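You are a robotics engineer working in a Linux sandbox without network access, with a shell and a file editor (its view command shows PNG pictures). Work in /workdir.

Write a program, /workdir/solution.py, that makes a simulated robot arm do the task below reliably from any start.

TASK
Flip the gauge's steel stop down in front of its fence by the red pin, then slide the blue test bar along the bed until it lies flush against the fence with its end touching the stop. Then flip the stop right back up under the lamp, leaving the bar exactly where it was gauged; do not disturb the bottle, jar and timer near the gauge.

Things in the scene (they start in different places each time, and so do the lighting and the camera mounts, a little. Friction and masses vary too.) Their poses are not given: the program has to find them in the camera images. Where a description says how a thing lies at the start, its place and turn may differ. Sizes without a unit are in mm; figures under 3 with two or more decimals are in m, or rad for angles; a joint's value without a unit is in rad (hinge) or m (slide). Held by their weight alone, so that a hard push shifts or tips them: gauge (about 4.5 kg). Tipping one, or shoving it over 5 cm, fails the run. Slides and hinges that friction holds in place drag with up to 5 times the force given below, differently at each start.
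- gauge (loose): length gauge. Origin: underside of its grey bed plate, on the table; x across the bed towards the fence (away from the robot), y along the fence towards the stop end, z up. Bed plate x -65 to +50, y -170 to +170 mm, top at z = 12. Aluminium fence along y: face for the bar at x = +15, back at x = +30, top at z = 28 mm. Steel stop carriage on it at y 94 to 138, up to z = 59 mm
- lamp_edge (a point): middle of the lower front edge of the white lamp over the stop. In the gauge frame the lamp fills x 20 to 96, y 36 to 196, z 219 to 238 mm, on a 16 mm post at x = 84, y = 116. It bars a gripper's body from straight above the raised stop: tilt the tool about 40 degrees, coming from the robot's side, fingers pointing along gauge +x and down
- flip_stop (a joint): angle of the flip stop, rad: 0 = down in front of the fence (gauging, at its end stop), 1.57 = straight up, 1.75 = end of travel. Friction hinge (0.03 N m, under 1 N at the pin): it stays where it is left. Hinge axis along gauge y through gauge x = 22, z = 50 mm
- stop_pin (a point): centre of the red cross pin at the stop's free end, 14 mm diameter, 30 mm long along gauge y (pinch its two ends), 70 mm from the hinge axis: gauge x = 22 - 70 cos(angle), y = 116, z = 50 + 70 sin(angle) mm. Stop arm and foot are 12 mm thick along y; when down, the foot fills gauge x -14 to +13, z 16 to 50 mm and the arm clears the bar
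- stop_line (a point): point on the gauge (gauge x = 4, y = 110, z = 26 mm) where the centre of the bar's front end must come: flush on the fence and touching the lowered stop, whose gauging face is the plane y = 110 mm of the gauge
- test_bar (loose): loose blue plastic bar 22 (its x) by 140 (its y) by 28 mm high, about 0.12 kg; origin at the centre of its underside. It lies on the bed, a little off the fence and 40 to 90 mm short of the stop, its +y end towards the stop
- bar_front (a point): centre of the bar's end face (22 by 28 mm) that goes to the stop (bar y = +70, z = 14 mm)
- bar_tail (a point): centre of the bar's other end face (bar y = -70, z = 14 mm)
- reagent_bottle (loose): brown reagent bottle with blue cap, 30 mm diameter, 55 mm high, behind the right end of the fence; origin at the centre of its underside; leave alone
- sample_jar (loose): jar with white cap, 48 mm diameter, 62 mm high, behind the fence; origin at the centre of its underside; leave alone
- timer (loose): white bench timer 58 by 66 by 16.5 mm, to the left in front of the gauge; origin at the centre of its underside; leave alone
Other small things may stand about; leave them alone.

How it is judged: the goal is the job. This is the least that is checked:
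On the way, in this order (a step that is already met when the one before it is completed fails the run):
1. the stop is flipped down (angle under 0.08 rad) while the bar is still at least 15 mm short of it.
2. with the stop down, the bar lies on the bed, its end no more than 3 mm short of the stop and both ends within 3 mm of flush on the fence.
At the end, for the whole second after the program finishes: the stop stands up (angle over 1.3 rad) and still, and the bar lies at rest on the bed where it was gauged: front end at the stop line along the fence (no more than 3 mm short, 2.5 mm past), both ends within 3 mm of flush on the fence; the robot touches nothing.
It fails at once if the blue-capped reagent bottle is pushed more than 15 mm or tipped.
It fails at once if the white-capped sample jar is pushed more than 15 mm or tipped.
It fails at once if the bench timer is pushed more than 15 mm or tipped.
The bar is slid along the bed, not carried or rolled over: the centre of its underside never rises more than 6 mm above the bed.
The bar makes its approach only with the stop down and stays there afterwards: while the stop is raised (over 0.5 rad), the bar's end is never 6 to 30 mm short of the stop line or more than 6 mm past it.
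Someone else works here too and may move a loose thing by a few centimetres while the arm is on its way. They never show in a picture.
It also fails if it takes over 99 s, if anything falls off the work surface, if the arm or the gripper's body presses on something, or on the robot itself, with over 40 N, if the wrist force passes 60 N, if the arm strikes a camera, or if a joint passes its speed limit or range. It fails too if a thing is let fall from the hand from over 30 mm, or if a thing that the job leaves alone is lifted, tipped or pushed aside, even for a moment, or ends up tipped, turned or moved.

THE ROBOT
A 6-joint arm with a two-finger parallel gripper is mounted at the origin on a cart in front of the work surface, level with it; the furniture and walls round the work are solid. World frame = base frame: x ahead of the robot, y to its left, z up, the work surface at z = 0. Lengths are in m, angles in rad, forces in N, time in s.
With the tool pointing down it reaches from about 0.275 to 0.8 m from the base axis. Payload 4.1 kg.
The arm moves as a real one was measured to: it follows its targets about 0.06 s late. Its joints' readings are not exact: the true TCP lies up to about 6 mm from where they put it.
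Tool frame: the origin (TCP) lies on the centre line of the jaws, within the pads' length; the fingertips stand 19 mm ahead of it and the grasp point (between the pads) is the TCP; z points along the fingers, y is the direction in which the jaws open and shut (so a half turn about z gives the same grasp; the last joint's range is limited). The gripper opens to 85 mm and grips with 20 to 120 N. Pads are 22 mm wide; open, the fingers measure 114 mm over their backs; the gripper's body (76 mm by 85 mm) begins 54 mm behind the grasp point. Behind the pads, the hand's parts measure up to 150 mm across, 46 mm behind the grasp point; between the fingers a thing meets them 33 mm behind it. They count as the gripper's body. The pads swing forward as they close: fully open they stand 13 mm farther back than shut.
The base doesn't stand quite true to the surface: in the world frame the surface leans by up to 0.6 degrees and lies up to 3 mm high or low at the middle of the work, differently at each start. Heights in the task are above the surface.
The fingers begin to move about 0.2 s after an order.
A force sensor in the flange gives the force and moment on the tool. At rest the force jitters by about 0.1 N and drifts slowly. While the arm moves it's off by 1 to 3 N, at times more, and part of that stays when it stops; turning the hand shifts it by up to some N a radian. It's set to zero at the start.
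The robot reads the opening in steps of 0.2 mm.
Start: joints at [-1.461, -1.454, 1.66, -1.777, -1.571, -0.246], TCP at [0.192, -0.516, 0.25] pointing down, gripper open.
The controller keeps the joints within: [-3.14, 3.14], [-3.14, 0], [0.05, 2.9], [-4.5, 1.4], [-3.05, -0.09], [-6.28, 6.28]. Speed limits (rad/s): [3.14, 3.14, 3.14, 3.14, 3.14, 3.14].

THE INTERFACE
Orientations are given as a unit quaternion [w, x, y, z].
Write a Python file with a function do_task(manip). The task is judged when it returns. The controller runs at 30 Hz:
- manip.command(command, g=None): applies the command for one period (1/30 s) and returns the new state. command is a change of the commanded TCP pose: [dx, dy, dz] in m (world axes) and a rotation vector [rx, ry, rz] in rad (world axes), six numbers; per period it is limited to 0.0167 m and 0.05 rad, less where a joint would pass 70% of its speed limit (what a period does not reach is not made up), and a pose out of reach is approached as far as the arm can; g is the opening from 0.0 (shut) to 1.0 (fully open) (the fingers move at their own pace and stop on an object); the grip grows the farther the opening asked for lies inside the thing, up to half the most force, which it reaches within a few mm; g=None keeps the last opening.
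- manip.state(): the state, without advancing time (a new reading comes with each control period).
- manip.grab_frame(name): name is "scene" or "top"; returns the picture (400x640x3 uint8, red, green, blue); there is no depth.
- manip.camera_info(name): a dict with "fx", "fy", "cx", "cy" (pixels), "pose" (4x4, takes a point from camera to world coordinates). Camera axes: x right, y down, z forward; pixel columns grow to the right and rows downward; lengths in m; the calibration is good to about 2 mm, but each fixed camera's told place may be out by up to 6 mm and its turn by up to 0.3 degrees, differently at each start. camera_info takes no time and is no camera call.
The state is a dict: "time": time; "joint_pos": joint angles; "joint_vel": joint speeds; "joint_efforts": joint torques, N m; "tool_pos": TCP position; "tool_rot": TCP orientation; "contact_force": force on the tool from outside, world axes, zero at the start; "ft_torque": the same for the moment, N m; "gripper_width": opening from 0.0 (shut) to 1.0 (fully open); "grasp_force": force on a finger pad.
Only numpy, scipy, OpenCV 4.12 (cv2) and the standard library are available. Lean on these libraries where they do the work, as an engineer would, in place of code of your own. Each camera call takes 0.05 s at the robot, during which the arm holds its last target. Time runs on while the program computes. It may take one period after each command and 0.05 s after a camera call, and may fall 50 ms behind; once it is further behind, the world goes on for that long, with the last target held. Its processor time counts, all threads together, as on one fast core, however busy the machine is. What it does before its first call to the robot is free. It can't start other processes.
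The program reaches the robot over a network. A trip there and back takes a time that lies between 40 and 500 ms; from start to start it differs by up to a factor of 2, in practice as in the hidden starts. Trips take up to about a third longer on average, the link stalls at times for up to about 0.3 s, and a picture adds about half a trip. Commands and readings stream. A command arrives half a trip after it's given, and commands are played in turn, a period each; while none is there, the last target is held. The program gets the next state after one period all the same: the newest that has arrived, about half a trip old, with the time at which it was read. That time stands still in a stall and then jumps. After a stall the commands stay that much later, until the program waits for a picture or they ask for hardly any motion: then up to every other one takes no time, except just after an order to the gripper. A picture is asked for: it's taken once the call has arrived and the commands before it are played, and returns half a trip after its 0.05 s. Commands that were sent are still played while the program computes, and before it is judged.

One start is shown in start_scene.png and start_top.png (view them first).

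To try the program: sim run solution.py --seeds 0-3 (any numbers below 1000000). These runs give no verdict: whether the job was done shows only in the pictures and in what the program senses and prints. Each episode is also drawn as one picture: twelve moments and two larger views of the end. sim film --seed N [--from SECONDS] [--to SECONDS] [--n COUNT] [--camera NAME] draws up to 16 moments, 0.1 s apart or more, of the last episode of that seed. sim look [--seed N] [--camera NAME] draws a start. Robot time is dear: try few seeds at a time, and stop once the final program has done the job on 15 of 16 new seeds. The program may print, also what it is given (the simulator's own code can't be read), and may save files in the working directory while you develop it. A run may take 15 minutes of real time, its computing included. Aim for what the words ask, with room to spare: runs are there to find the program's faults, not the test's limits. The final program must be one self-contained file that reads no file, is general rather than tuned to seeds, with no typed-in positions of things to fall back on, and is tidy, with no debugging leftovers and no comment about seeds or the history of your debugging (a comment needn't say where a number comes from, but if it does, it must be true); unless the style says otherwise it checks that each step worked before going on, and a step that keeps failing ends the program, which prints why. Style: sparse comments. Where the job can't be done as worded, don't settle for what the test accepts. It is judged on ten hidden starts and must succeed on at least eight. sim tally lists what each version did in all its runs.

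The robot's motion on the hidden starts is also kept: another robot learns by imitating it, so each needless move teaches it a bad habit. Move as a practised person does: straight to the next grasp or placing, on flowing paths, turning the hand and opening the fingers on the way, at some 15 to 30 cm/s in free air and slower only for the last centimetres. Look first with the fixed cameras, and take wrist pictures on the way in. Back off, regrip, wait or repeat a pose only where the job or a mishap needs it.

View /workdir/start_scene.png

View /workdir/start_top.png

```bash
cd /workdir; ls -la; sim --help; sim run --help; sim look --help; sim film --help; nproc; python3 -c "import cv2,scipy,sys;print(cv2.__version__,scipy.__version__,sys.version)"
```

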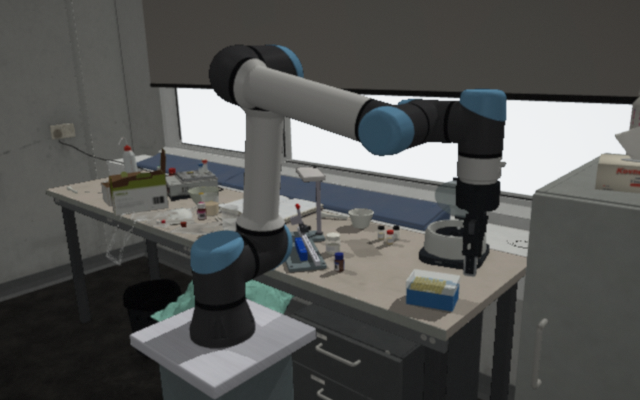

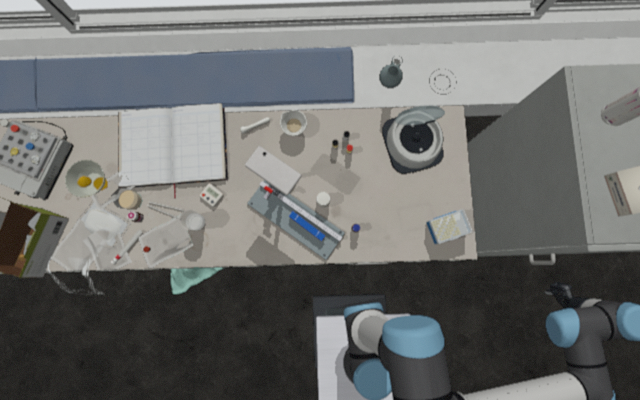

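```text
total 664
drwxr-xr-x  3 agent agent   4096 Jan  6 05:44 .
drwxr-xr-x 23 root  root    4096 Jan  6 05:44 ..
drwxr-xr-x  2 agent agent   4096 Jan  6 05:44 pics
-rw-r--r--  1 agent agent 296039 Jan  1  1970 start_scene.png
-rw-r--r--  1 agent agent 368521 Jan  1  1970 start_top.png
usage: sim [-h] {run,look,film,tally} ...

positional arguments:
  {run,look,film,tally}

options:
  -h, --help            show this help message and exit
usage: sim run [-h] [--seeds SEEDS] [--film] program

positional arguments:
  program

options:
  -h, --help     show this help message and exit
  --seeds SEEDS
  --film
usage: sim look [-h] [--seed SEED] [--camera CAMERA]

options:
  -h, --help       show this help message and exit
  --seed SEED
  --camera CAMERA
usage: sim film [-h] [--seed SEED] [--from START] [--to STOP] [--n N]
                [--camera CAMERA]

options:
  -h, --help       show this help message and exit
  --seed SEED
  --from START
  --to STOP
  --n N
  --camera CAMERA
4
4.12.0 1.16.1 3.13.15 (main, Aug  5 2026, 12:25:43) [GCC 15.3.0]
```

```bash
cd /workdir; mkdir -p data; cat > probe.py <<'E'
import numpy as np, pickle, time, os
def do_task(m):
    s=m.state()
    d={'s':s}
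    for n in('top','scene'):
        d[n]=m.grab_frame(n); d[n+'_i']=m.camera_info(n)
        print(m.state()['time'])
    d['top2']=m.grab_frame('top')
    for i in range(3): print(m.command([0]*6)['time'])
    fn='data/%d.pkl'%time.time_ns()
    pickle.dump(d,open(fn,'wb'))
    print(fn,s,d['top_i'],d['scene_i'])
E
sim run probe.py --seeds 0-7; ls data pics
```

```text
seed 0: ran (1.94 s)
  peaks (forces smoothed over 0.04 s; joint_speed as a share of its limit): {'wrist_N': 0.02, 'joint_speed': 0.0}
  printed:
    0.1333
    0.2667
    0.4917
    0.525
    0.5583
    data/1799214417329964426.pkl {'time': 0.0, 'joint_pos': array([-1.46112 , -1.453512,  1.660032, -1.777296, -1.5708  , -0.246156]), 'joint_vel': array([ 0.00198286, -0.00105543, -0.00291367, -0.00147167, -0.00212554,
           -0.0002702 ]), 'joint_efforts': array([-9.36328137e-02, -2.77409786e+01, -2.27033496e+01, -2.53319779e+00,
           -7.90591267e-04,  1.78829116e-03]), 'tool_pos': array([ 0.19157771, -0.51552469,  0.25029665]), 'tool_rot': array([-6.45281428e-06,  8.21087898e-01, -5.70801772e-01, -8.06405261e-06]), 'contact_force': array([0., 0., 0.]), 'ft_torque': array([-9.06042205e-05, -1.27483033e-03,  7.71158123e-04]), 'grasp_force': 0.0, 'gripper_width': 1.0001405152224825} {'fx': 418.1137474437061, 'fy': 418.1137474437061, 'cx': 314.4493964023666, 'cy': 196.20461031609543, 'pose': array([[ 0.002632  , -0.9898715 ,  0.14194183,  0.36228176],
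           [-0.99999049, -0.00211166,  0.00381632,  0.16994218],
           [-0.00347794, -0.14195052, -0.98986764,  1.45018566],
           [ 0.        ,  0.        ,  0.        ,  1.        ]])} {'fx': 524.6777375745802, 'fy': 524.6777375745802, 'cx': 320.1117845437958, 'cy': 203.99903103089264, 'pose': array([[ 0.65182324, -0.22210579,  0.72511756, -0.67413425],
           [-0.75752415, -0.14551633,  0.63638209, -0.91061183],
           [-0.0358277 , -0.9641027 , -0.26310143,  0.58383834],
           [ 0.        ,  0.        ,  0.        ,  1.        ]])}
seed 1: ran (1.89 s)
  peaks (forces smoothed over 0.04 s; joint_speed as a share of its limit): {'wrist_N': 0.02, 'joint_speed': 0.0}
  printed:
    0.1083
    0.275
    0.45
    0.4833
    0.5083
    data/1799214417569322582.pkl {'time': 0.0, 'joint_pos': array([-1.461096, -1.453488,  1.660008, -1.77732 , -1.570788, -0.246084]), 'joint_vel': array([-0.00061572,  0.00070281, -0.00162131, -0.00072313,  0.00421594,
            0.00236266]), 'joint_efforts': array([ 2.34516424e-01, -2.79493484e+01, -2.26704501e+01, -2.52420056e+00,
            1.86865984e-02,  4.32498805e-03]), 'tool_pos': array([ 0.1915949 , -0.51553589,  0.25029786]), 'tool_rot': array([-1.35237923e-06,  8.21074199e-01, -5.70821478e-01,  4.34488868e-06]), 'contact_force': array([0., 0., 0.]), 'ft_torque': array([0.01477601, 0.0098501 , 0.00556776]), 'grasp_force': 0.0, 'gripper_width': 1.0001405152224825} {'fx': 418.1137474437061, 'fy': 418.1137474437061, 'cx': 314.4493964023666, 'cy': 196.20461031609543, 'pose': array([[-0.01914866, -0.99380323,  0.10949185,  0.37375976],
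           [-0.99980362,  0.01847413, -0.00717177,  0.16811356],
           [ 0.00510457, -0.10960768, -0.99396182,  1.44419696],
           [ 0.        ,  0.        ,  0.        ,  1.        ]])} {'fx': 524.6777375745802, 'fy': 524.6777375745802, 'cx': 320.1117845437958, 'cy': 203.99903103089264, 'pose': array([[ 0.65639402, -0.21205779,  0.72400165, -0.65313944],
           [-0.75436652, -0.17325373,  0.63317793, -0.8886362 ],
           [-0.00883432, -0.96177681, -0.27369201,  0.59990063],
           [ 0.        ,  0.        ,  0.        ,  1.        ]])}
seed 2: ran (1.86 s)
  peaks (forces smoothed over 0.04 s; joint_speed as a share of its limit): {'wrist_N': 0.02, 'joint_speed': 0.0}
  printed:
    0.1167
    0.2583
    0.4333
    0.4667
    0.4917
    data/1799214417294911022.pkl {'time': 0.0, 'joint_pos': array([-1.46106 , -1.453488,  1.66002 , -1.777296, -1.570824, -0.246072]), 'joint_vel': array([-0.00138624, -0.00161103,  0.00168149,  0.00152453,  0.00154198,
           -0.00236091]), 'joint_efforts': array([-1.68977370e-01, -2.77045702e+01, -2.27107676e+01, -2.53549621e+00,
           -3.41470480e-03, -3.33763693e-03]), 'tool_pos': array([ 0.19160325, -0.51551994,  0.25028965]), 'tool_rot': array([-3.08640972e-06,  8.21081048e-01, -5.70811625e-01, -2.10518660e-05]), 'contact_force': array([0., 0., 0.]), 'ft_torque': array([-0.00022683,  0.00214663,  0.00161876]), 'grasp_force': 0.0, 'gripper_width': 1.0001405152224825} {'fx': 418.1137474437061, 'fy': 418.1137474437061, 'cx': 314.4493964023666, 'cy': 196.20461031609543, 'pose': array([[-0.02918032, -0.98972636,  0.13996516,  0.34548981],
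           [-0.99947823,  0.03083002,  0.00963236,  0.14959005],
           [-0.01384853, -0.13961105, -0.99010958,  1.47081812],
           [ 0.        ,  0.        ,  0.        ,  1.        ]])} {'fx': 524.6777375745802, 'fy': 524.6777375745802, 'cx': 320.1117845437958, 'cy': 203.99903103089264, 'pose': array([[ 6.57847582e-01, -2.00398938e-01,  7.26000568e-01,
            -6.79940174e-01],
           [-7.53150640e-01, -1.73990861e-01,  6.34422015e-01,
            -9.11741374e-01],
           [-8.20033640e-04, -9.64140781e-01, -2.65390055e-01,
             5.85327303e-01],
           [ 0.00000000e+00,  0.00000000e+00,  0.00000000e+00,
             1.00000000e+00]])}
seed 3: ran (1.94 s)
  peaks (forces smoothed over 0.04 s; joint_speed as a share of its limit): {'wrist_N': 0.01, 'joint_speed': 0.0}
  printed:
    0.125
    0.3
    0.4917
    0.5333
    0.5583
    data/1799214417414140587.pkl {'time': 0.0, 'joint_pos': array([-1.461084, -1.453488,  1.659996, -1.777296, -1.570764, -0.246096]), 'joint_vel': array([-0.0017461 ,  0.00161476, -0.00031143,  0.00265979, -0.00130928,
           -0.00184725]), 'joint_efforts': array([-3.08032486e-01, -2.79005847e+01, -2.26821248e+01, -2.52190109e+00,
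           -1.38826278e-02, -6.62480151e-04]), 'tool_pos': array([ 0.19160692, -0.51553085,  0.25030126]), 'tool_rot': array([-1.37616302e-05,  8.21081048e-01, -5.70811625e-01,  9.44493665e-06]), 'contact_force': array([0., 0., 0.]), 'ft_torque': array([-0.01163233,  0.00182194,  0.00886762]), 'grasp_force': 0.0, 'gripper_width': 1.0001405152224825} {'fx': 418.1137474437061, 'fy': 418.1137474437061, 'cx': 314.4493964023666, 'cy': 196.20461031609543, 'pose': array([[-0.01236701, -0.99077966,  0.13491749,  0.34878899],
           [-0.99989751,  0.01322693,  0.00547914,  0.15515544],
           [-0.00721317, -0.13483591, -0.99084169,  1.46252588],
           [ 0.        ,  0.        ,  0.        ,  1.        ]])} {'fx': 524.6777375745802, 'fy': 524.6777375745802, 'cx': 320.1117845437958, 'cy': 203.99903103089264, 'pose': array([[ 0.67074625, -0.17236478,  0.72138052, -0.67520755],
           [-0.74106288, -0.19563703,  0.64230208, -0.89767017],
           [ 0.03041848, -0.96541003, -0.25895595,  0.58232242],
           [ 0.        ,  0.        ,  0.        ,  1.        ]])}
seed 4: ran (1.9 s)
  peaks (forces smoothed over 0.04 s; joint_speed as a share of its limit): {'wrist_N': 0.03, 'joint_speed': 0.0}
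  printed:
    0.125
    0.275
    0.4583
    0.4917
    0.5167
    data/1799214423019543323.pkl {'time': 0.0, 'joint_pos': array([-1.461096, -1.453488,  1.660008, -1.777284, -1.570788, -0.246108]), 'joint_vel': array([-0.0006007 ,  0.00104125, -0.00073806, -0.00155852, -0.00072773,
            0.00017608]), 'joint_efforts': array([ 1.96514085e-01, -2.80128187e+01, -2.26658593e+01, -2.52082988e+00,
            6.17410676e-03, -2.63900828e-03]), 'tool_pos': array([ 0.1915939 , -0.51552679,  0.25029426]), 'tool_rot': array([-1.49180772e-05,  8.21081048e-01, -5.70811625e-01, -7.48600474e-06]), 'contact_force': array([0., 0., 0.]), 'ft_torque': array([ 0.00206349, -0.0038594 ,  0.01806011]), 'grasp_force': 0.0, 'gripper_width': 1.0001405152224825} {'fx': 418.1137474437061, 'fy': 418.1137474437061, 'cx': 314.4493964023666, 'cy': 196.20461031609543, 'pose': array([[-0.03266318, -0.98987218,  0.13815272,  0.37246205],
           [-0.99944692,  0.03148568, -0.0107006 ,  0.16807211],
           [ 0.0062424 , -0.13842583, -0.99035313,  1.4434894 ],
           [ 0.        ,  0.        ,  0.        ,  1.        ]])} {'fx': 524.6777375745802, 'fy': 524.6777375745802, 'cx': 320.1117845437958, 'cy': 203.99903103089264, 'pose': array([[ 0.65558122, -0.21959946,  0.7224883 , -0.65922398],
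           [-0.75512248, -0.19295557,  0.62654465, -0.88407033],
           [ 0.00181927, -0.95631806, -0.29232253,  0.62308932],
           [ 0.        ,  0.        ,  0.        ,  1.        ]])}
seed 5: ran (2.21 s)
  peaks (forces smoothed over 0.04 s; joint_speed as a share of its limit): {'wrist_N': 0.02, 'joint_speed': 0.0}
  printed:
    0.1167
    0.5083
    0.725
    0.7667
    0.8083
    data/1799214423355947787.pkl {'time': 0.0, 'joint_pos': array([-1.461084, -1.453512,  1.660008, -1.777332, -1.570788, -0.246132]), 'joint_vel': array([ 7.26761548e-04,  3.36620098e-03, -1.07261739e-03, -3.11348469e-03,
            1.68141147e-03,  2.39644540e-05]), 'joint_efforts': array([-1.49867503e-01, -2.76435545e+01, -2.27275661e+01, -2.53434435e+00,
           -6.00153944e-03,  2.26933294e-03]), 'tool_pos': array([ 0.19160119, -0.51553455,  0.25031186]), 'tool_rot': array([ 1.22135201e-05,  8.21091323e-01, -5.70796846e-01,  1.61757413e-05]), 'contact_force': array([0., 0., 0.]), 'ft_torque': array([-0.01738089, -0.00611305, -0.00148283]), 'grasp_force': 0.0, 'gripper_width': 1.0001405152224825} {'fx': 418.1137474437061, 'fy': 418.1137474437061, 'cx': 314.4493964023666, 'cy': 196.20461031609543, 'pose': array([[-0.01972834, -0.98857576,  0.1494281 ,  0.3386901 ],
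           [-0.99977825,  0.02060725,  0.00433566,  0.15309023],
           [-0.00736543, -0.14930943, -0.98876309,  1.46869011],
           [ 0.        ,  0.        ,  0.        ,  1.        ]])} {'fx': 524.6777375745802, 'fy': 524.6777375745802, 'cx': 320.1117845437958, 'cy': 203.99903103089264, 'pose': array([[ 0.64998236, -0.20254753,  0.73245985, -0.66722664],
           [-0.75968777, -0.14789483,  0.63324688, -0.88469695],
           [-0.01993557, -0.96804009, -0.25000191,  0.57855984],
           [ 0.        ,  0.        ,  0.        ,  1.        ]])}
seed 6: ran (1.92 s)
  peaks (forces smoothed over 0.04 s; joint_speed as a share of its limit): {'wrist_N': 0.02, 'joint_speed': 0.0}
  printed:
    0.125
    0.2833
    0.475
    0.5083
    0.5333
    data/1799214423254395579.pkl {'time': 0.0, 'joint_pos': array([-1.46112 , -1.453512,  1.660008, -1.777308, -1.570824, -0.246072]), 'joint_vel': array([-2.01060864e-03,  2.79410085e-03, -3.80214223e-05, -1.50598669e-03,
           -1.42049427e-03,  9.06506074e-04]), 'joint_efforts': array([ 1.60194658e-01, -2.78737747e+01, -2.26861338e+01, -2.52244804e+00,
            1.61431459e-02,  2.06563551e-03]), 'tool_pos': array([ 0.19157286, -0.51553638,  0.25030946]), 'tool_rot': array([ 1.50005309e-05,  8.21063924e-01, -5.70836258e-01, -5.27711868e-06]), 'contact_force': array([0., 0., 0.]), 'ft_torque': array([ 0.00214978, -0.01163157,  0.00802039]), 'grasp_force': 0.0, 'gripper_width': 1.0001405152224825} {'fx': 418.1137474437061, 'fy': 418.1137474437061, 'cx': 314.4493964023666, 'cy': 196.20461031609543, 'pose': array([[ 0.02370999, -0.99151257,  0.12783057,  0.35669082],
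           [-0.99971282, -0.02307015,  0.00648384,  0.1444299 ],
           [-0.00347974, -0.12794759, -0.99177483,  1.47414158],
           [ 0.        ,  0.        ,  0.        ,  1.        ]])} {'fx': 524.6777375745802, 'fy': 524.6777375745802, 'cx': 320.1117845437958, 'cy': 203.99903103089264, 'pose': array([[ 0.65282416, -0.22448763,  0.72348181, -0.65210446],
           [-0.75708037, -0.16121143,  0.63311941, -0.8805474 ],
           [-0.02549394, -0.96104952, -0.2751979 ,  0.62133983],
           [ 0.        ,  0.        ,  0.        ,  1.        ]])}
seed 7: ran (1.97 s)
  peaks (forces smoothed over 0.04 s; joint_speed as a share of its limit): {'wrist_N': 0.02, 'joint_speed': 0.0}
  printed:
    0.1333
    0.3083
    0.5167
    0.55
    0.5833
    data/1799214423719108588.pkl {'time': 0.0, 'joint_pos': array([-1.461108, -1.453488,  1.659996, -1.777344, -1.570788, -0.24612 ]), 'joint_vel': array([-2.01974196e-03,  5.92924259e-05, -6.73807883e-04,  1.08637291e-03,
            2.11618317e-03, -1.80391563e-03]), 'joint_efforts': array([-2.68297642e-01, -2.76682449e+01, -2.27196774e+01, -2.52605491e+00,
           -1.19115448e-02, -6.46280124e-03]), 'tool_pos': array([ 0.19158982, -0.51554825,  0.25030606]), 'tool_rot': array([ 1.22136172e-05,  8.21081048e-01, -5.70811625e-01,  1.61756680e-05]), 'contact_force': array([0., 0., 0.]), 'ft_torque': array([ 0.01370692, -0.00477766, -0.01265566]), 'grasp_force': 0.0, 'gripper_width': 1.0001405152224825} {'fx': 418.1137474437061, 'fy': 418.1137474437061, 'cx': 314.4493964023666, 'cy': 196.20461031609543, 'pose': array([[-0.01577586, -0.99144199,  0.12959126,  0.35637915],
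           [-0.99972678,  0.01340474, -0.01914888,  0.16455533],
           [ 0.01724786, -0.12985794, -0.99138258,  1.44028995],
           [ 0.        ,  0.        ,  0.        ,  1.        ]])} {'fx': 524.6777375745802, 'fy': 524.6777375745802, 'cx': 320.1117845437958, 'cy': 203.99903103089264, 'pose': array([[ 0.64279085, -0.197073  ,  0.74025817, -0.69087411],
           [-0.76582562, -0.14236674,  0.62709077, -0.90536959],
           [-0.01819452, -0.96999688, -0.24243559,  0.57088448],
           [ 0.        ,  0.        ,  0.        ,  1.        ]])}
seed 0 drawn, picture: /workdir/pics/film_8_0.png
seed 1 drawn, picture: /workdir/pics/film_8_1.png
seed 2 drawn, picture: /workdir/pics/film_8_2.png
seed 3 drawn, picture: /workdir/pics/film_8_3.png
seed 4 drawn, picture: /workdir/pics/film_8_4.png
seed 5 drawn, picture: /workdir/pics/film_8_5.png
seed 6 drawn, picture: /workdir/pics/film_8_6.png
seed 7 drawn, picture: /workdir/pics/film_8_7.png
8 run
data:
1799214417294911022.pkl
1799214417329964426.pkl
1799214417414140587.pkl
1799214417569322582.pkl
1799214423019543323.pkl
1799214423254395579.pkl
1799214423355947787.pkl
1799214423719108588.pkl

pics:
film_8_0.png
film_8_1.png
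film_8_2.png
film_8_3.png
film_8_4.png
film_8_5.png
film_8_6.png
film_8_7.png
```

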